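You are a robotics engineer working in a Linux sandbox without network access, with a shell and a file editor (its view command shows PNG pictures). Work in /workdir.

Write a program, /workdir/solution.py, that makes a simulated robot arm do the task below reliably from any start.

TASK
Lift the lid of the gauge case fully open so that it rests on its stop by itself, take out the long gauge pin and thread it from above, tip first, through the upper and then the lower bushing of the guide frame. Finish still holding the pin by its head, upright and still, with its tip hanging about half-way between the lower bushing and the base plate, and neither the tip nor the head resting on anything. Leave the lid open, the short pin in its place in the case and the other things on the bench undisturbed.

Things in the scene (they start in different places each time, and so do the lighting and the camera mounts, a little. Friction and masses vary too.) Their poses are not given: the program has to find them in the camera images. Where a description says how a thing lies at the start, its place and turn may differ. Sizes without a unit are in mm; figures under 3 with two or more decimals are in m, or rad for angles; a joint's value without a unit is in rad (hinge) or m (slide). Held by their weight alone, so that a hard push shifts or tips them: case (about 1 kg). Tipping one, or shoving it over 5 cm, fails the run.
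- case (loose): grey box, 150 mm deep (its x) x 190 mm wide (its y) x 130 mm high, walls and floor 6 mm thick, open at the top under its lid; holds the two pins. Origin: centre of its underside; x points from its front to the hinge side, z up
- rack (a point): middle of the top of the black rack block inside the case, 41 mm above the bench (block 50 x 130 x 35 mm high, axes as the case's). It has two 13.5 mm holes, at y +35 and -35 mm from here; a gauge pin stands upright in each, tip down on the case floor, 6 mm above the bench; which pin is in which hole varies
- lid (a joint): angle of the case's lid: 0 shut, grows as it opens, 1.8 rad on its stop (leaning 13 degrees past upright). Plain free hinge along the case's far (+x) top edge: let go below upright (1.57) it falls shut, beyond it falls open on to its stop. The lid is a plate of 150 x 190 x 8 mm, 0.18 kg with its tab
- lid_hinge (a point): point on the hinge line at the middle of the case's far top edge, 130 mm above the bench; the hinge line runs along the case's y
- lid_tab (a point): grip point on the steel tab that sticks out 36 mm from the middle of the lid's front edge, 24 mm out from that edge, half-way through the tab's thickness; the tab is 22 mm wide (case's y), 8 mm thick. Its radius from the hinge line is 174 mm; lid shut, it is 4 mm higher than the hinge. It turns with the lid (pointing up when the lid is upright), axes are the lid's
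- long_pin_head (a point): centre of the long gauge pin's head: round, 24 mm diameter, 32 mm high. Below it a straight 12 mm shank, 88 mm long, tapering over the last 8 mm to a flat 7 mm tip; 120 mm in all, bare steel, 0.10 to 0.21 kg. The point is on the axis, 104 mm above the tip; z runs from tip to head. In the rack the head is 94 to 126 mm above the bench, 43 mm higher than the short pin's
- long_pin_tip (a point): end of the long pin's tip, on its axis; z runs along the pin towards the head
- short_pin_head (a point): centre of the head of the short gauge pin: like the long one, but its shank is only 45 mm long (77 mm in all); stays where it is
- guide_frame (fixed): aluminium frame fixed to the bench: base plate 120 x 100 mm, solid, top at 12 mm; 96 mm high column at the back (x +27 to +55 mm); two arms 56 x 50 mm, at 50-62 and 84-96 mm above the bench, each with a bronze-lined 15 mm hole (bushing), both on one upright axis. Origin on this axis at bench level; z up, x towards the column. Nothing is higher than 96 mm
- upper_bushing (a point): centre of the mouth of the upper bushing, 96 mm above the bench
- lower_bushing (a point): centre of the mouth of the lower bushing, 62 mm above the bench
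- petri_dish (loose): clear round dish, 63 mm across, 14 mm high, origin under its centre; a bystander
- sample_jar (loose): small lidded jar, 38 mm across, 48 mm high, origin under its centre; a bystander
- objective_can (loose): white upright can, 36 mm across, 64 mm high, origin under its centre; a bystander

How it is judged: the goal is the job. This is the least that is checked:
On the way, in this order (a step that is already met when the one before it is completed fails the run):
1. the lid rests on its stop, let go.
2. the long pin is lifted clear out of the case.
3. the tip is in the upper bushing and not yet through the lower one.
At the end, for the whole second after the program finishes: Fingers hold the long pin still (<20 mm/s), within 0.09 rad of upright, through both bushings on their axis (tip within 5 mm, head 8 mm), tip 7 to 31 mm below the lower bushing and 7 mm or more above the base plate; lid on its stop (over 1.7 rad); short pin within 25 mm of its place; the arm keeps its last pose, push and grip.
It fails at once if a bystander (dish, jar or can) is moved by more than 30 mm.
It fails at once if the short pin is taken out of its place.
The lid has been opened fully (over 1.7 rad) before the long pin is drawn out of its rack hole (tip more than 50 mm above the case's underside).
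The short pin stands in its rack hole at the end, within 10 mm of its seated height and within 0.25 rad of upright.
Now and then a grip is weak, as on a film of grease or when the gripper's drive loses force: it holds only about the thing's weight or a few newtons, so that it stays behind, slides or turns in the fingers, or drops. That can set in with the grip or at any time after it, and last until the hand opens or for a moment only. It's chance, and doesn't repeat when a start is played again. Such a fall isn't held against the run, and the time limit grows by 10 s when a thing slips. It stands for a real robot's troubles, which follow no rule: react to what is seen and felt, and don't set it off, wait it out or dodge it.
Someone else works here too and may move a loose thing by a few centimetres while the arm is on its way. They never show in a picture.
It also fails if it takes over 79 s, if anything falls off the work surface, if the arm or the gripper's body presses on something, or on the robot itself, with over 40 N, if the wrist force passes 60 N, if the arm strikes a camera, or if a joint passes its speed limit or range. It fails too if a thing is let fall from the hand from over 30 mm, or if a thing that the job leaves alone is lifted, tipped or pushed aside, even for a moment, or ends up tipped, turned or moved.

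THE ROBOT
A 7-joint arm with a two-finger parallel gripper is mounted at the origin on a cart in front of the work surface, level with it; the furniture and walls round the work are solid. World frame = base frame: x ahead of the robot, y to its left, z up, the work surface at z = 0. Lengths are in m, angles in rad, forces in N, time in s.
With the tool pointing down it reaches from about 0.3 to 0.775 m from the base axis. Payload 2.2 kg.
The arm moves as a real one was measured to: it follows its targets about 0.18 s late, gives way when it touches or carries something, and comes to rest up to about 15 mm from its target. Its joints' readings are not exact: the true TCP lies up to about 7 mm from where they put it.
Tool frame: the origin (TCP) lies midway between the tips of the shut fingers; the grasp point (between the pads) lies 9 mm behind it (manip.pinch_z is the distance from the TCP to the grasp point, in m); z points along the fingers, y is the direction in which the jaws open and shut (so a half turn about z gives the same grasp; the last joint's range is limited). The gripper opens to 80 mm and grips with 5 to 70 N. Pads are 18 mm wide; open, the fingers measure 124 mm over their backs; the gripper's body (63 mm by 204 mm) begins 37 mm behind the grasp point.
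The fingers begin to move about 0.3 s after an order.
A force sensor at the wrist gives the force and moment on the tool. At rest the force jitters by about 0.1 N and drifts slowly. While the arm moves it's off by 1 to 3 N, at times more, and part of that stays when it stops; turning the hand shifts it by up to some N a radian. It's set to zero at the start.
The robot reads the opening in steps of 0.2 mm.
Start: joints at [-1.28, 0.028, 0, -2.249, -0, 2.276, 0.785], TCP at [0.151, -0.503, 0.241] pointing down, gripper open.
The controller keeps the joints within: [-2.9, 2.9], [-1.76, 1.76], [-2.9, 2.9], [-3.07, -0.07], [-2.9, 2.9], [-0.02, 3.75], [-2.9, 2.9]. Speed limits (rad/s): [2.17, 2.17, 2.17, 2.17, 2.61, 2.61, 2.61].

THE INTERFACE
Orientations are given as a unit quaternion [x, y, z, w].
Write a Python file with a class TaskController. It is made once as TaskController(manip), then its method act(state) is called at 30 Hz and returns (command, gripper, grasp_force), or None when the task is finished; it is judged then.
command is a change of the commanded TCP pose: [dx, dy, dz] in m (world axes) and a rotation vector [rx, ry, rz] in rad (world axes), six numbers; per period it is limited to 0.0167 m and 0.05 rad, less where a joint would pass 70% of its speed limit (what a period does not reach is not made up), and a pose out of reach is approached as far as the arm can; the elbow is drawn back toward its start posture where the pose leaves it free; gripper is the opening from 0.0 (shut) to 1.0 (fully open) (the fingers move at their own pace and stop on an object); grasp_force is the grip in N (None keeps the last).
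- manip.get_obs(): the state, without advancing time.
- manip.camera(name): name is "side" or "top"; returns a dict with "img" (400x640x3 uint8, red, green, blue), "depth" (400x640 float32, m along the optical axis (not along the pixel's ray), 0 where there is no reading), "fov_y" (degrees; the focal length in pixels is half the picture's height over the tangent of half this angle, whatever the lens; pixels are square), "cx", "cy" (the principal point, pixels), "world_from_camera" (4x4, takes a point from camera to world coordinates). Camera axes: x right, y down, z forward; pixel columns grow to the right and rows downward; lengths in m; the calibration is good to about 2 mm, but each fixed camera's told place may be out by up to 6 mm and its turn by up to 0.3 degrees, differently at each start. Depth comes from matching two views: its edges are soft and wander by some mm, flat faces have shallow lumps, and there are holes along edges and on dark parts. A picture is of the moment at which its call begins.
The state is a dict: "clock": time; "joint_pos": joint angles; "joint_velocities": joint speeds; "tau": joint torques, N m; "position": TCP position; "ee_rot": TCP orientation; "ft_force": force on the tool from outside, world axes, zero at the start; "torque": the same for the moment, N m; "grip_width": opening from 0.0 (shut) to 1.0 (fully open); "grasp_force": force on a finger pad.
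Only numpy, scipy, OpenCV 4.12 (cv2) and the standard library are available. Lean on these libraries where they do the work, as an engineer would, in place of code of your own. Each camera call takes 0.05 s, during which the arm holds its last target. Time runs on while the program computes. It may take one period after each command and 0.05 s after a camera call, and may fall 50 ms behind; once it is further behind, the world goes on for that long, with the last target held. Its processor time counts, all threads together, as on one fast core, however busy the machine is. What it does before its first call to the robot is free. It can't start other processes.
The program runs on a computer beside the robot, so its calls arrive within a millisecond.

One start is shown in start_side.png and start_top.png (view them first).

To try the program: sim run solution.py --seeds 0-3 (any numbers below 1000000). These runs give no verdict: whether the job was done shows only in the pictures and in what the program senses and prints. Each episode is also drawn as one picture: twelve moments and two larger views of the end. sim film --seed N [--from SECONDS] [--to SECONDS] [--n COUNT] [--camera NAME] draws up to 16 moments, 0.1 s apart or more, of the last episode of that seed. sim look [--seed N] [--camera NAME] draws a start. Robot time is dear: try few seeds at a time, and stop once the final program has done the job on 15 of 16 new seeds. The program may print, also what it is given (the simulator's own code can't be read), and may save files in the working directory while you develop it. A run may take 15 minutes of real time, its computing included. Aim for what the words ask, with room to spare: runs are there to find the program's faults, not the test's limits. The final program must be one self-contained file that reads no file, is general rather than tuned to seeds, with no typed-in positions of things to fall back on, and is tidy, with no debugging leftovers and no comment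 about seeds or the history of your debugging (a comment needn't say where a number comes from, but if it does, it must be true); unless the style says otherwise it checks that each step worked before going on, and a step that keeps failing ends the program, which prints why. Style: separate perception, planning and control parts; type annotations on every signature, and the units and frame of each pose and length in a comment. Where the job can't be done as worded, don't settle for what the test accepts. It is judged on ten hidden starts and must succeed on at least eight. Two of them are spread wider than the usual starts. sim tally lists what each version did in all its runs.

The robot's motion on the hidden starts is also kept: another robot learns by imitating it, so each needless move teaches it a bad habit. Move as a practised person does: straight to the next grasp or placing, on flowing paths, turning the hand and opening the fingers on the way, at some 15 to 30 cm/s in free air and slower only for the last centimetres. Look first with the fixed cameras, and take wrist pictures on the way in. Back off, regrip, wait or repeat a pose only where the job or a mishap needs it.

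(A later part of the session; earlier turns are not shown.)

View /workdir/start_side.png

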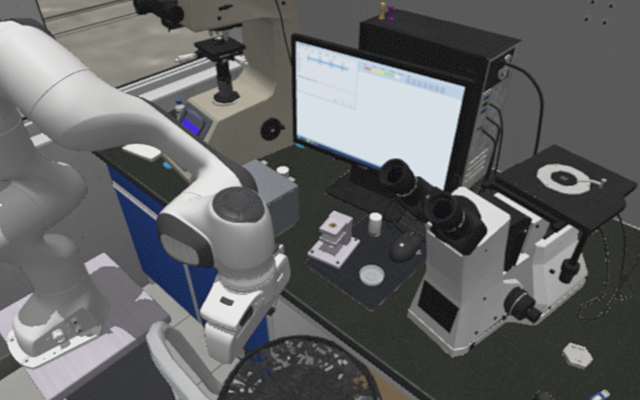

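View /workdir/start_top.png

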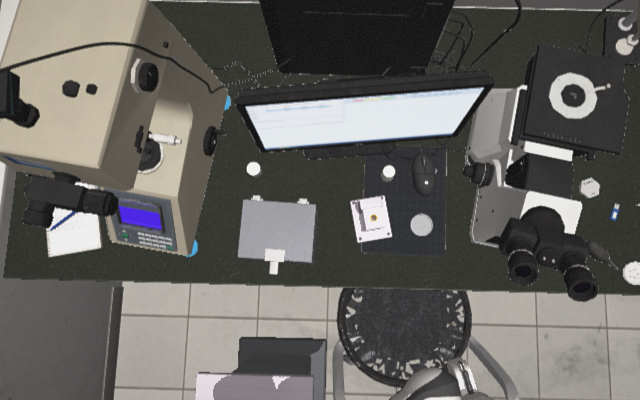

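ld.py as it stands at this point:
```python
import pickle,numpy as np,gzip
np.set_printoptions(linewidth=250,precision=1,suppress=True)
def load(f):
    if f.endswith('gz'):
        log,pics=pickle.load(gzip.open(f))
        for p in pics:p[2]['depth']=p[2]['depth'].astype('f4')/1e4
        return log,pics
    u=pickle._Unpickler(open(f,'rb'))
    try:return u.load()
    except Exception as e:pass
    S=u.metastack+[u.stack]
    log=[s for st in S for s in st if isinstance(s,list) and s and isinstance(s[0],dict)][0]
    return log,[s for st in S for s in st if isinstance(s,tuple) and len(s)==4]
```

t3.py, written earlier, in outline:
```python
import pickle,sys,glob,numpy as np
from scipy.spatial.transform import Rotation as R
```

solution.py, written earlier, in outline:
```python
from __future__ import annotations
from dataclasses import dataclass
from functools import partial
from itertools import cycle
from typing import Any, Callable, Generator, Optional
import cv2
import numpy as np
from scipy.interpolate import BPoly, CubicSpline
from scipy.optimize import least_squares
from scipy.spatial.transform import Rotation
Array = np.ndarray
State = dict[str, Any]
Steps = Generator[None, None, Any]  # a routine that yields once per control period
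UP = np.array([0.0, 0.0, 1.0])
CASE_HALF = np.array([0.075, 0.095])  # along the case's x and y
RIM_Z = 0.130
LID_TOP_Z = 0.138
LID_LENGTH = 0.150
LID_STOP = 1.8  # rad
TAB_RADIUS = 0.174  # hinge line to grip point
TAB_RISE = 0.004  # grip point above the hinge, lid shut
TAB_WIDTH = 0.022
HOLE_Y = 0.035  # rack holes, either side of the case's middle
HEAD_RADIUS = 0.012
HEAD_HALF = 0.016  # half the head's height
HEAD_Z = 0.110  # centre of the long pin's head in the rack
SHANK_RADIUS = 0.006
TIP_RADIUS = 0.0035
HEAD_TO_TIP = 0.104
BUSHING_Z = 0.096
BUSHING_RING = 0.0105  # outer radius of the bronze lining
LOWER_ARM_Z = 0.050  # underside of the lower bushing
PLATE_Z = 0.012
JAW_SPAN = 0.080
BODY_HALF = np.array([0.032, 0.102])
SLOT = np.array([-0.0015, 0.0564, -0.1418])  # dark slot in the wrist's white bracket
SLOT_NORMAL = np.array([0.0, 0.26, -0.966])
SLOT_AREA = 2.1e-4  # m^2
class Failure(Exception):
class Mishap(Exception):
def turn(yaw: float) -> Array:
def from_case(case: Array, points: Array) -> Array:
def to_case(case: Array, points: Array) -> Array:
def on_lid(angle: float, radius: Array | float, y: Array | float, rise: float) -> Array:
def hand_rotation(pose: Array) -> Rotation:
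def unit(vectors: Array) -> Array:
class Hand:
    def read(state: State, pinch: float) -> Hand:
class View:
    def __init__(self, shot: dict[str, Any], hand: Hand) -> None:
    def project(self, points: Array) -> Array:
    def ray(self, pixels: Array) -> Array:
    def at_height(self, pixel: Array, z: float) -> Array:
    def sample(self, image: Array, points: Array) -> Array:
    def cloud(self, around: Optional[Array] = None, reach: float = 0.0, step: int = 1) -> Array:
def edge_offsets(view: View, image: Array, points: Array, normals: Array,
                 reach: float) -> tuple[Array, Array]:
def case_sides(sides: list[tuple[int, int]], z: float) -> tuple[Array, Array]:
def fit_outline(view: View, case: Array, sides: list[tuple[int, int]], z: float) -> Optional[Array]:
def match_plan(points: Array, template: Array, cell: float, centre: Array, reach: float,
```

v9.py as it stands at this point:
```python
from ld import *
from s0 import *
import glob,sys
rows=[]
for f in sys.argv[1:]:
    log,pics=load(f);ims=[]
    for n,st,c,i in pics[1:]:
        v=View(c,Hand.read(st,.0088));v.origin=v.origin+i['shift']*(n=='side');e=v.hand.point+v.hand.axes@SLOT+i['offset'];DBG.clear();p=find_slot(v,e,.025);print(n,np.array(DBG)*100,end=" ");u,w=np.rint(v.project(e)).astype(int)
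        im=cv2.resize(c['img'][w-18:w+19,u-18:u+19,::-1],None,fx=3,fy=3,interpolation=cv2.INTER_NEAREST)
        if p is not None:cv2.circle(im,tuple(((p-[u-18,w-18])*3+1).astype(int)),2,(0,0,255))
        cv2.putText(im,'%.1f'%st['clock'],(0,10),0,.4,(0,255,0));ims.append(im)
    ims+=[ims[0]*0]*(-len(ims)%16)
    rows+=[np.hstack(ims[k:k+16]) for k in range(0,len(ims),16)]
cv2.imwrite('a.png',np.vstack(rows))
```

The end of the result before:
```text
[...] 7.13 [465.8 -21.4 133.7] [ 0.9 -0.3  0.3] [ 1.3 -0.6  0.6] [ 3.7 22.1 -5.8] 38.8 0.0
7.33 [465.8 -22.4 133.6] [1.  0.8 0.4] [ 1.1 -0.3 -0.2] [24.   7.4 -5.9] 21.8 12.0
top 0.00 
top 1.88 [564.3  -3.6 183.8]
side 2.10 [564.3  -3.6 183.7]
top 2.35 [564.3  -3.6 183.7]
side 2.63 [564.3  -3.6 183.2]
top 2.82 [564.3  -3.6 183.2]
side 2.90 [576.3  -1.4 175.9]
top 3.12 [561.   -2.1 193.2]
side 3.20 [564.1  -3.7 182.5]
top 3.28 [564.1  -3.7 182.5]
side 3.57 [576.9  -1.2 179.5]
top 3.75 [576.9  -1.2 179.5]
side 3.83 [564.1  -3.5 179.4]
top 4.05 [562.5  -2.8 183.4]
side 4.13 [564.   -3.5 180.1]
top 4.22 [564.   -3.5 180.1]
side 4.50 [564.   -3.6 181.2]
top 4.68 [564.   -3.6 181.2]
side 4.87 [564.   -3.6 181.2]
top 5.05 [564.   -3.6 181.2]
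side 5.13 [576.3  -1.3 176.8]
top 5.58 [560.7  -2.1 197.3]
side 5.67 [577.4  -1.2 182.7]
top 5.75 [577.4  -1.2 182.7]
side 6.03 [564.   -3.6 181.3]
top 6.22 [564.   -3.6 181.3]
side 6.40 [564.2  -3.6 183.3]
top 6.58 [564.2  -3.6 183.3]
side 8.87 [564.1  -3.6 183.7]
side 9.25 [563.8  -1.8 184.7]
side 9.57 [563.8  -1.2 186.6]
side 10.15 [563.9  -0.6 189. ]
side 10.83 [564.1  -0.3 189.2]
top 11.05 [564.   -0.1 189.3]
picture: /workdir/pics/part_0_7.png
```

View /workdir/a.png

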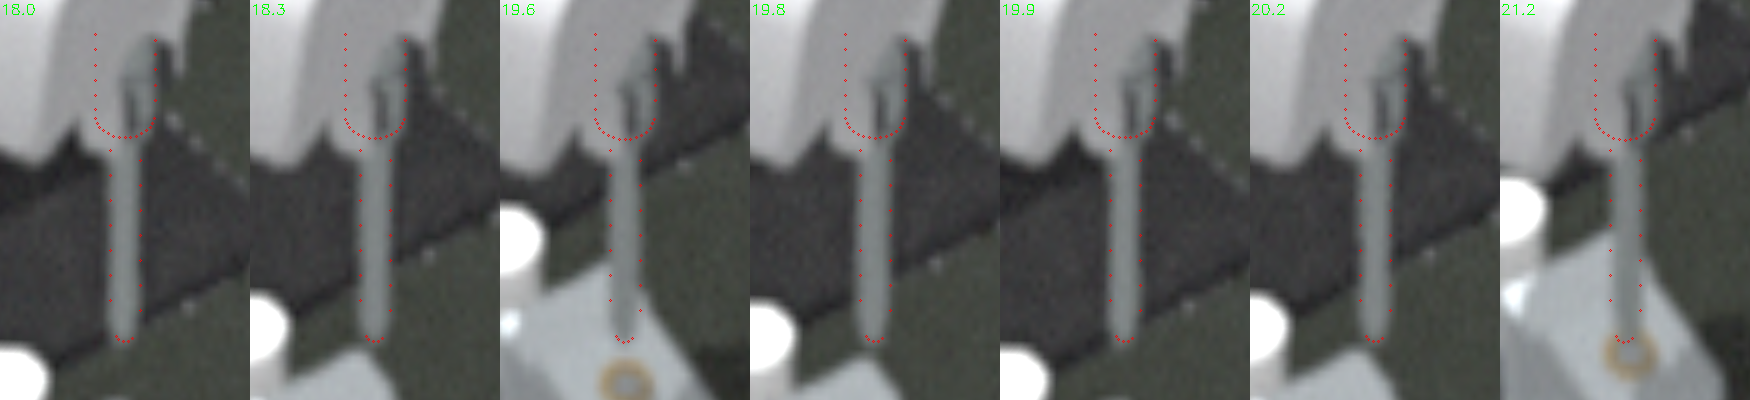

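```bash
cd /workdir; cat > v11.py <<'E'
from ld import *
from solution import *
import sys
log,pics=load(sys.argv[1]);ims=[];zs=[]
for n,st,c,i in [p for p in pics if p[0]=='side' and float(sys.argv[2])<p[1]['clock']<float(sys.argv[3])]:
    v=View(c,Hand.read(st,.0088));v.origin=v.origin+i['shift'];p=Silhouette(v,v.hand.point+i['offset']+v.hand.axes@[0,0,-.003],v.hand.axes[:,2])
    g=np.stack(np.meshgrid(np.arange(-.035,.035,.0003),np.arange(-.04,.13,.0003)),-1);G=p.head+g@p.plane;im=np.clip(v.sample(v.rgb,G)[...,::-1]*1.6,0,255).astype('u1').copy()
    uv=np.rint(v.project(G)).astype(int);d=v.depth[uv[...,1],uv[...,0]];e=d-(G-v.origin)@v.axes[:,2];z=cv2.applyColorMap(np.clip(e*3000+128,0,255).astype('u1'),cv2.COLORMAP_TURBO);z[d==0]=0
    for o in np.vstack([p.flanks(.012,-.016,.016)[::3],p.rim(.012,-.016,-1),p.flanks(.006,.03,.096)[::5],p.rim(.0035,.104,1)[::3]]):cv2.circle(im,(int((o[0]+.035)/.0003),int((o[1]+.04)/.0003)),1,(0,0,255))
    cv2.putText(im,'%.2f'%st['clock'],(0,14),0,.5,(0,255,0));ims.append(np.vstack([im,z]))
cv2.imwrite('a.png',np.hstack(ims))
E
python3 v11.py data/r_4031_2319.gz 11 14.7; python3 v9.py data/r_4031_2319.gz >/dev/null; cp a.png b.png; python3 v11.py data/r_4031_2319.gz 11 14.7
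```

View /workdir/a.png

View /workdir/b.png

```text
Traceback (most recent call last):
  File "/workdir/v9.py", line 8, in <module>
    v=View(c,Hand.read(st,.0088));v.origin=v.origin+i['shift']*(n=='side');e=v.hand.point+v.hand.axes@SLOT+i['offset'];DBG.clear();p=find_slot(v,e,.025);print(n,np.array(DBG)*100,end=" ");u,w=np.rint(v.project(e)).astype(int)
TypeError: View.__init__() missing 1 required positional argument: 'shift'
```

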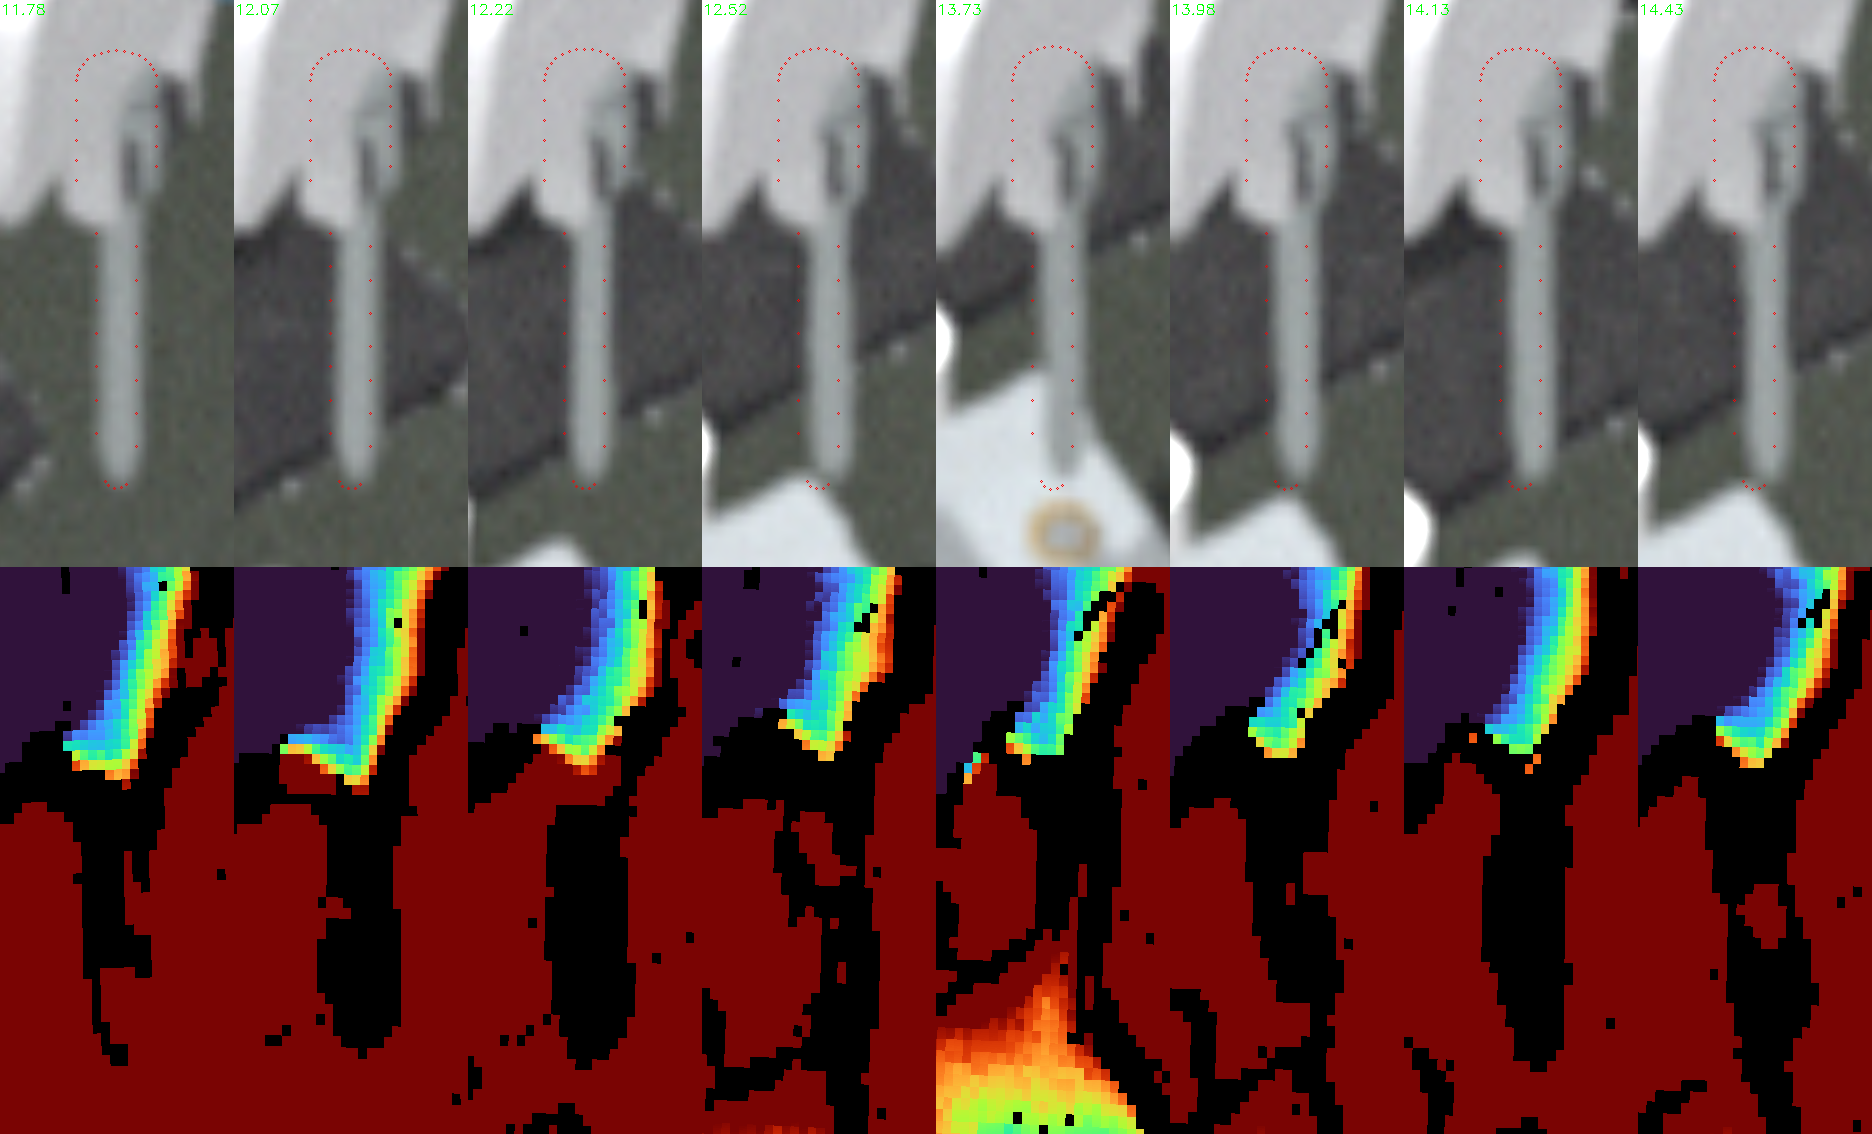

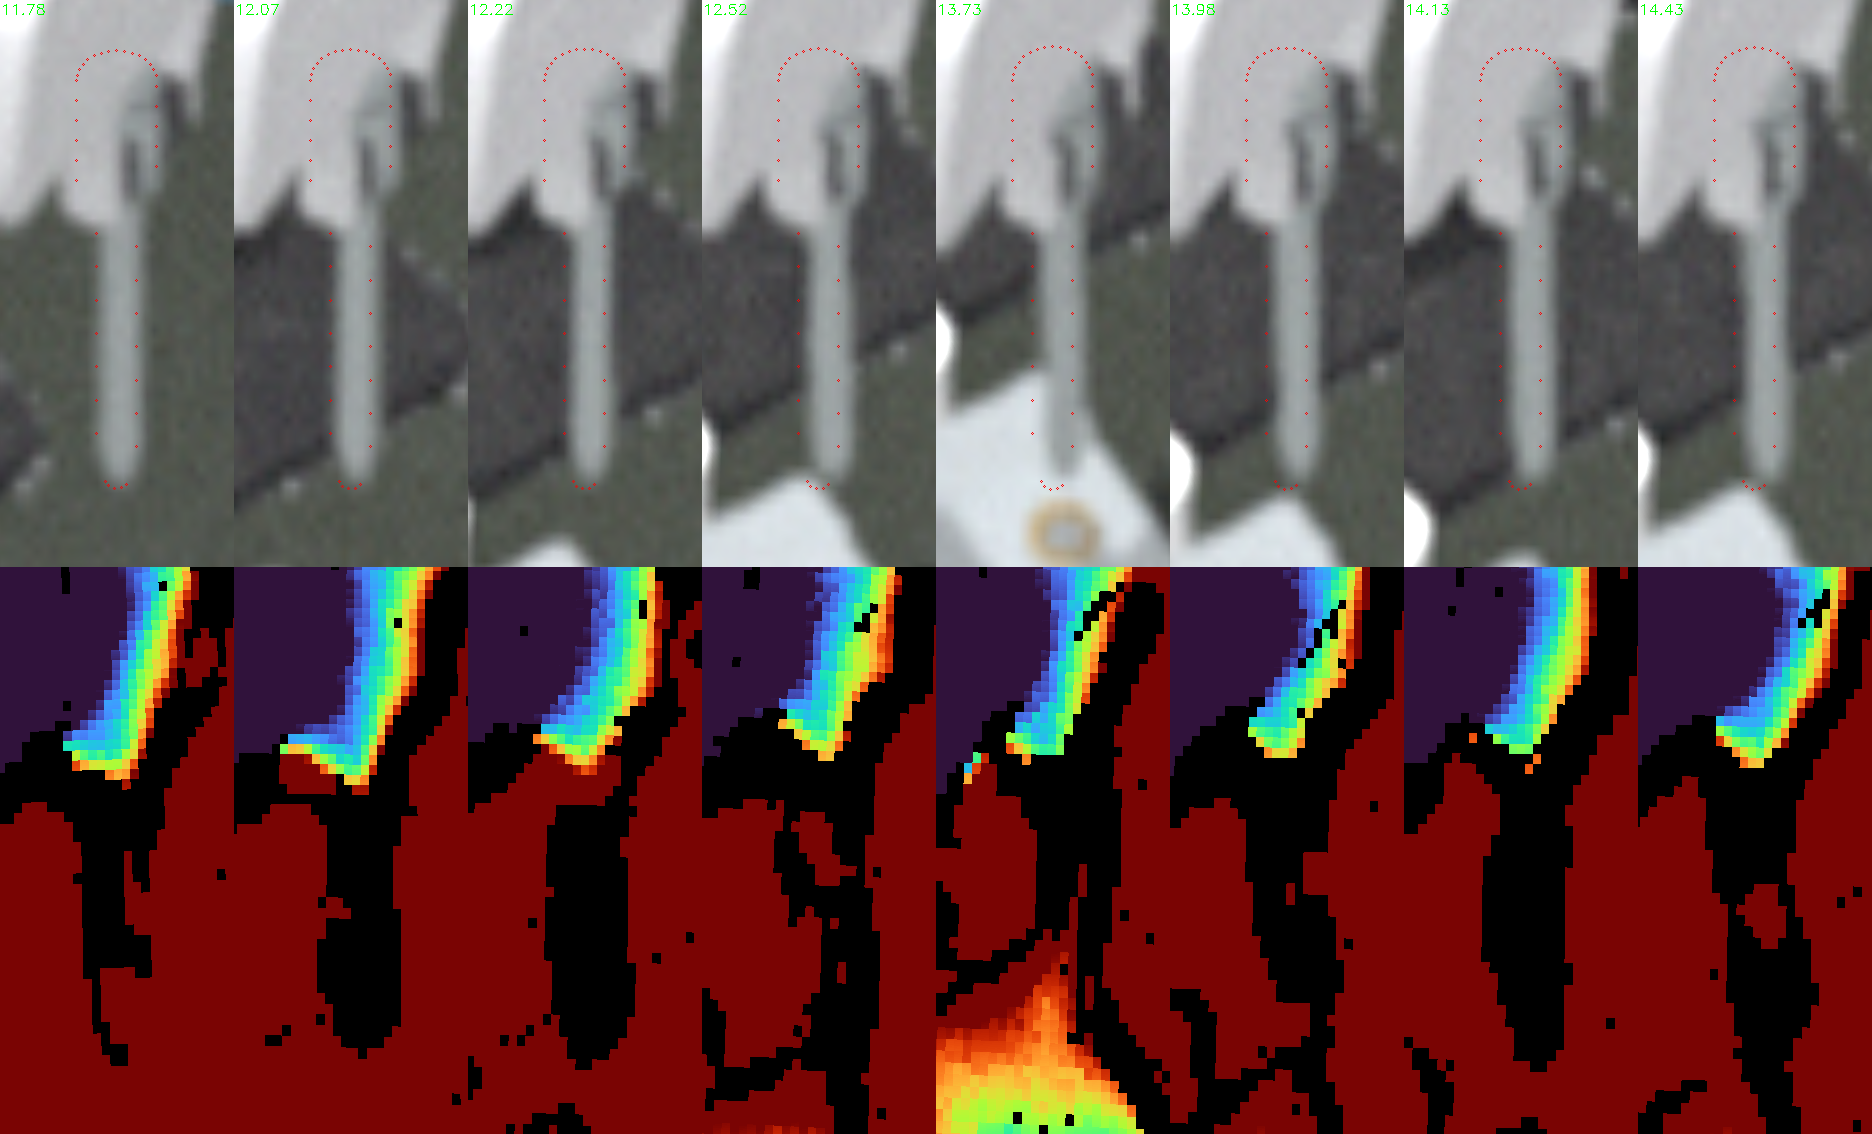

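```bash
cd /workdir; sed -i 's/from s0 import/from solution import/' v9.py; python3 v9.py data/r_4031_2319.gz data/r_3828_2334.gz >/dev/null
cat > ex.py <<'E'
from ld import *
from solution import *
import glob
from multiprocessing import Pool
def one(f):
    log,pics=load(f);O=[];b=pics[-1][3]['bushing']
    tg=[l for l in log if l['grasp_force']>40][0]
    for k,(n,st,c,i) in enumerate(pics):
        v=View(c,Hand.read(st,.0088));cam=(v.origin.copy(),v.axes,v.focal,v.centre)
        if n=='side':v.origin=v.origin+pics[-1][3]['shift']
        if k==0:O.append(('b',n,st,v.project(b),cam));continue
        if n=='side' and k<8:
            s=find_bushing(v,b,.03)
            if s is not None:O.append(('b',n,st,v.project(s),cam))
        p=find_slot(v,v.hand.point+v.hand.axes@SLOT+i['offset'],.015)
        if p is not None:O.append(('s',n,st,p,cam))
        if n=='side' and st['clock']>tg['clock'] and st['grasp_force']>40 and st['position'][2]>.2:
            pin=i['pin'];p=Silhouette(v,v.hand.point+i['offset']+v.hand.axes@pin[:3],v.hand.axes@pin_axis(pin));DBG.clear();e=find_shank(p)
            if e is None or DBG[0][1]<2:continue
            p=Silhouette(v,p.head+e[0]*p.plane[0],unit(p.plane[1]+(e[1]-e[0])/.104*p.plane[0]));a=find_tip(p)
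            if a is not None and DBG[1][1]>2.3:O.append(('t',n,st,v.project(p.head+p.plane[1]*(.104+a)),cam))
    return f,O,b,tg,log[-1]
pickle.dump(Pool(4).map(one,sorted(glob.glob('data/r_*gz'))),open('obs.pkl','wb'))
E
python3 ex.py; cat > ba.py <<'E'
import pickle,numpy as np
from t3 import fk,R
from scipy.optimize import least_squares
np.set_printoptions(linewidth=250,precision=1,suppress=True)
D=pickle.load(open('obs.pkl','rb'));S0=np.array([-.0015,.0564,-.1418])
def sk(v):return np.array([[0,-v[2],v[1]],[v[2],0,-v[0]],[-v[1],v[0],0]])
# per run: cam 12, joints 7, bushing 2, pin 2 ; global: slot 3, tip bias 1, pixel none
N=23;G=4;rows=[];rhs=[];tags=[]
for r,(f,O,b,tg,last) in enumerate(D):
    o=G+r*N
    def new():return np.zeros((3,G+N*len(D)))
    def hand(st,l):
        p,Rm,J=fk(st['joint_pos']);A=new();w=Rm@(l-[0,0,.0088]);A[:,o+12:o+19]=J[:3]-sk(w)@J[3:];return p+w,A,Rm
    for k,n,st,uv,(org,ax,fo,ce) in O:
        if k=='b':X=b;A=new();A[:2,o+19:o+21]=np.eye(2)
        elif k=='s':X,A,Rm=hand(st,S0);A[:,:3]=Rm
        else:X,A,Rm=hand(st,np.array([0,0,.101]));A[:,o+21]=Rm[:,0];A[:,o+22]=Rm[:,2];A[:,3]=Rm[:,2]
        c=o+6*(n=='side');A[:,c:c+3]-=np.eye(3);A[:,c+3:c+6]+=sk(X-org)
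        q=(X-org)@ax;P=np.array([[1,0,-q[0]/q[2]],[0,1,-q[1]/q[2]]])@ax.T
        s={'b':.0003,'s':.0005,'t':.0008}[k]
        rows.append(P@A/s);rhs.append((uv-(q[:2]/q[2]*fo+ce))*q[2]/fo/s);tags+= [(r,k,n,st['clock'],s,st['position'])]
    X,A,Rm=hand(tg,np.array([0,0,.101]));A[:,o+22]=Rm[:,2];rows.append(np.array([A[2],0*A[2]])/.0004);rhs.append(np.array([.006-X[2],0])/.0004);tags.append((r,'g','',0,.0004,X))
A=np.vstack(rows);y=np.hstack(rhs)
pr=np.r_[[.02]*4,np.tile(np.r_[[.0035]*3,[.002]*3,[.0035]*3,[.002]*3,[.003]*7,.02,.02,.003,.01],len(D))]
w=np.ones(len(y))
for _ in range(8):
    H=A.T@(A*w[:,None])+np.diag(pr**-2.);x=np.linalg.solve(H,A.T@(w*y));e=y-A@x;w=1/(1+(e/2)**2)
print('slot',(S0+x[:3])*1e3,'tipbias',x[3]*1e3,'sd',np.sqrt(np.diag(np.linalg.inv(H)))[:4]*1e3)
e=e.reshape(-1,2)*np.array([t[4] for t in tags])[:,None]*1e3
for k,n in(('s','top'),('s','side'),('t','side'),('b','top'),('b','side')):print(k,n,e[[t[1]==k and t[2]==n for t in tags]].std(0))
for r,d in enumerate(D):
    z=x[G+r*N:G+r*N+N];p,Rm,J=fk(d[4]['joint_pos']);w_=Rm@[z[21],0,.101+z[22]-.0088];tip=p+w_+(J[:3]-sk(w_)@J[3:])@z[12:19]
    print(d[0][7:16],z*1e3,'END',(tip-d[2]-np.r_[z[19:21],-.096])*1e3)
    if '4031_2319' in d[0]:
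        for t,ee in zip(tags,e):
            if t[0]==r and t[3]<15:print('   ',t[1:4],ee)
E
python3 ba.py
```

View /workdir/a.png

```text
slot [  -2.2   58.7 -141.3] tipbias -1.1115904184995815 sd [0.2 0.4 0.2 0.5]
s top [0.5 0.4]
s side [0.4 0.4]
t side [0.7 0.6]
b top [0.1 0.1]
b side [0.1 0. ]
3769_2226 [-7.4 -2.8 -0.5 -0.1  1.6  1.1  3.3 -2.4  2.5 -1.8  0.7 -1.5  0.4  2.2  1.7 -4.5  3.   0.  -0.  -9.3 -2.9  2.8  0.7] END [ 1.1  1.  42.7]
3782_2114 [-1.9  1.5 -3.1  0.  -1.  -0.6 -0.1  6.6  0.   1.5  1.5  0.4  1.   2.5  2.1 -2.3  3.7  0.7  0.9 -0.9  1.4  0.2  0.1] END [ 0.5  2.1 31.5]
3791_2220 [ 0.6 -4.4 -0.4  0.3 -0.4 -1.6  1.1  1.2  2.3 -0.1 -0.   0.2  3.6  3.   4.4 -2.4  3.3 -1.8 -0.9  1.  -4.4 -2.5  1. ] END [ 0.3  1.5 32. ]
3793_2178 [-2.1 -1.5  4.5  0.6 -0.7  0.9  2.5  2.2 -2.5 -1.7  2.1 -1.5  0.5  2.9  1.3 -2.3  1.3 -0.8 -0.6 -0.7 -0.8  0.  -2.1] END [-0.   2.2 34.5]
3802_2193 [ 3.3  2.6  0.1  0.4 -3.3 -0.4  1.8  2.  -3.5  0.1  4.9 -1.9  2.7  2.2  5.5 -2.9  5.  -0.6  0.5  7.8  2.8  2.1 -1.8] END [ 0.9  2.2 29.8]
3828_2334 [-2.5 -3.5  2.3  0.4 -0.  -1.8  2.3 -2.   3.9 -0.1  1.9  1.5  0.3 -0.2  3.2 -5.3  3.  -1.1  0.3 -2.5 -3.5  1.8  0.2] END [ 1.5  2.1 31.7]
3839_2256 [-1.  -2.9  1.6 -1.1 -0.6  2.3  2.8 -2.7 -0.2  1.   0.3 -3.4  1.3  3.3  1.8 -1.2  1.3  1.   0.6  0.5 -4.2  2.5  1.1] END [ 0.6  0.7 31.6]
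3871_2365 [-1.6  0.  -2.4  2.  -0.6 -2.  -1.6 -2.5 -0.5 -1.4  2.7  1.7  1.5  2.1  2.2 -2.1  2.4 -1.  -0.8 -0.8  2.3  0.  -0.1] END [-0.5  0.9 57.8]
3890_2237 [-5.  -0.5 -3.   0.4 -0.2 -0.2 -0.8 -5.4  1.6 -1.3  4.1 -0.   1.5  2.5  3.  -0.6  1.6  1.2 -1.  -4.8 -0.2  2.9 -1.3] END [ 0.2  0.5 31.4]
3919_2215 [-3.  -0.9  1.8 -0.6 -1.6 -0.8  1.9 -4.9 -0.9 -1.7  0.3 -0.1  1.1  3.4  1.4 -1.2 -1.2  1.  -0.  -0.5 -2.   1.4 -0.6] END [-0.8  0.7 32.8]
4027_2162 [ 0.2 -5.5  1.5 -1.  -1.9 -1.1 -1.1  1.9  1.5  1.3  0.6  2.   0.5  2.2  1.4 -2.4 -0.3 -0.1  0.1  3.  -7.  -1.1  1.3] END [ 0.9  0.1 31.9]
4029_2055 [-4.1 -2.5 -1.   1.7  1.4  0.5 -0.  -0.5  2.2 -1.1 -2.3 -0.5  1.3  3.5  1.1 -2.6 -1.3  1.2  0.9 -6.1  0.1  0.9  0. ] END [ 0.3  1.2 33.3]
4031_2319 [-3.3 -3.1 -0.5  0.5  0.9 -1.1  1.1  0.2 -0.3 -1.5 -2.   1.   1.   2.5  0.9 -1.3  0.9 -0.1 -0.4 -4.7 -2.6 -1.5 -0.4] END [ 3.2 -0.7 99.6]
    ('b', 'top', 0.0) [ 0. -0.]
    ('b', 'side', 2.0667) [-0.  0.]
    ('s', 'side', 2.0667) [-0.  -0.1]
    ('s', 'top', 2.2833) [0.1 0.3]
    ('b', 'side', 2.5667) [-0.  0.]
    ('s', 'side', 2.5667) [ 0.2 -0.1]
    ('s', 'top', 2.75) [0.1 0.1]
    ('b', 'side', 2.9333) [-0. -0.]
    ('s', 'side', 2.9333) [ 0.2 -0.1]
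    ('s', 'top', 3.1167) [0.3 0.5]
    ('s', 'side', 5.4) [-0.1 -0. ]
    ('s', 'side', 5.7833) [-0.1  0. ]
    ('s', 'side', 6.1333) [ 0.1 -0.1]
    ('s', 'side', 6.6833) [-0.  -0.2]
    ('s', 'side', 7.3333) [ 0.2 -0.2]
    ('s', 'top', 7.5833) [-0.1 -0. ]
    ('s', 'side', 7.8) [ 0.1 -0. ]
    ('s', 'top', 8.0833) [-0.1 -0.2]
    ('s', 'side', 8.2667) [-0.3  0.3]
    ('s', 'top', 8.45) [ 0.1 -0.5]
    ('s', 'side', 8.6333) [0.1 0.1]
    ('s', 'top', 11.35) [-0.2 -0.1]
    ('s', 'top', 11.5333) [-0.2  0. ]
    ('s', 'side', 11.7833) [-0.2 -0. ]
    ('t', 'side', 11.7833) [ 0.5 -0.2]
    ('s', 'side', 12.0667) [-0.3  0.2]
    ('t', 'side', 12.0667) [1.4 0.6]
    ('s', 'side', 12.2167) [-0.   0.1]
    ('t', 'side', 12.2167) [ 2.  -0.9]
    ('s', 'top', 12.3667) [-0.2 -0.1]
    ('s', 'side', 12.5167) [0.2 0. ]
    ('s', 'top', 13.5667) [-0.   0.1]
    ('s', 'top', 13.65) [-0.1  0.2]
    ('s', 'side', 13.7333) [-0.1  0.2]
    ('s', 'side', 13.9833) [0.  0.1]
    ('s', 'side', 14.1333) [ 0.1 -0.1]
    ('t', 'side', 14.1333) [-0.8 -0.5]
    ('s', 'top', 14.2833) [ 0.  -0.3]
    ('s', 'side', 14.4333) [ 0.3 -0. ]
    ('g', '', 0) [0.1 0. ]
4040_2073 [-0.9 -0.1  0.4  0.9 -0.2 -1.3  2.8 -2.   0.4 -0.3 -0.4 -0.7  2.6  1.7  2.9 -0.9  1.7  0.4  0.3 -0.7  0.9  0.   0.5] END [ 9.3 -1.  53.4]
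4042_2242 [-2.   1.8 -2.5  2.4 -0.9 -1.4 -1.7 -0.6  1.2  2.3  1.3  0.6  2.6  4.4  1.9 -1.4  2.4 -0.4  0.3 -1.2  4.8 -0.   0.4] END [ 2.1  1.4 32.9]
4049_2180 [ 0.4 -2.4  4.8 -0.3 -2.3  0.8  1.8  2.8  1.  -0.2  1.1 -1.   0.1  4.6  0.9 -2.   0.1 -0.1 -0.3  4.3 -3.3  2.7  0.1] END [ 0.5  2.  56. ]
```

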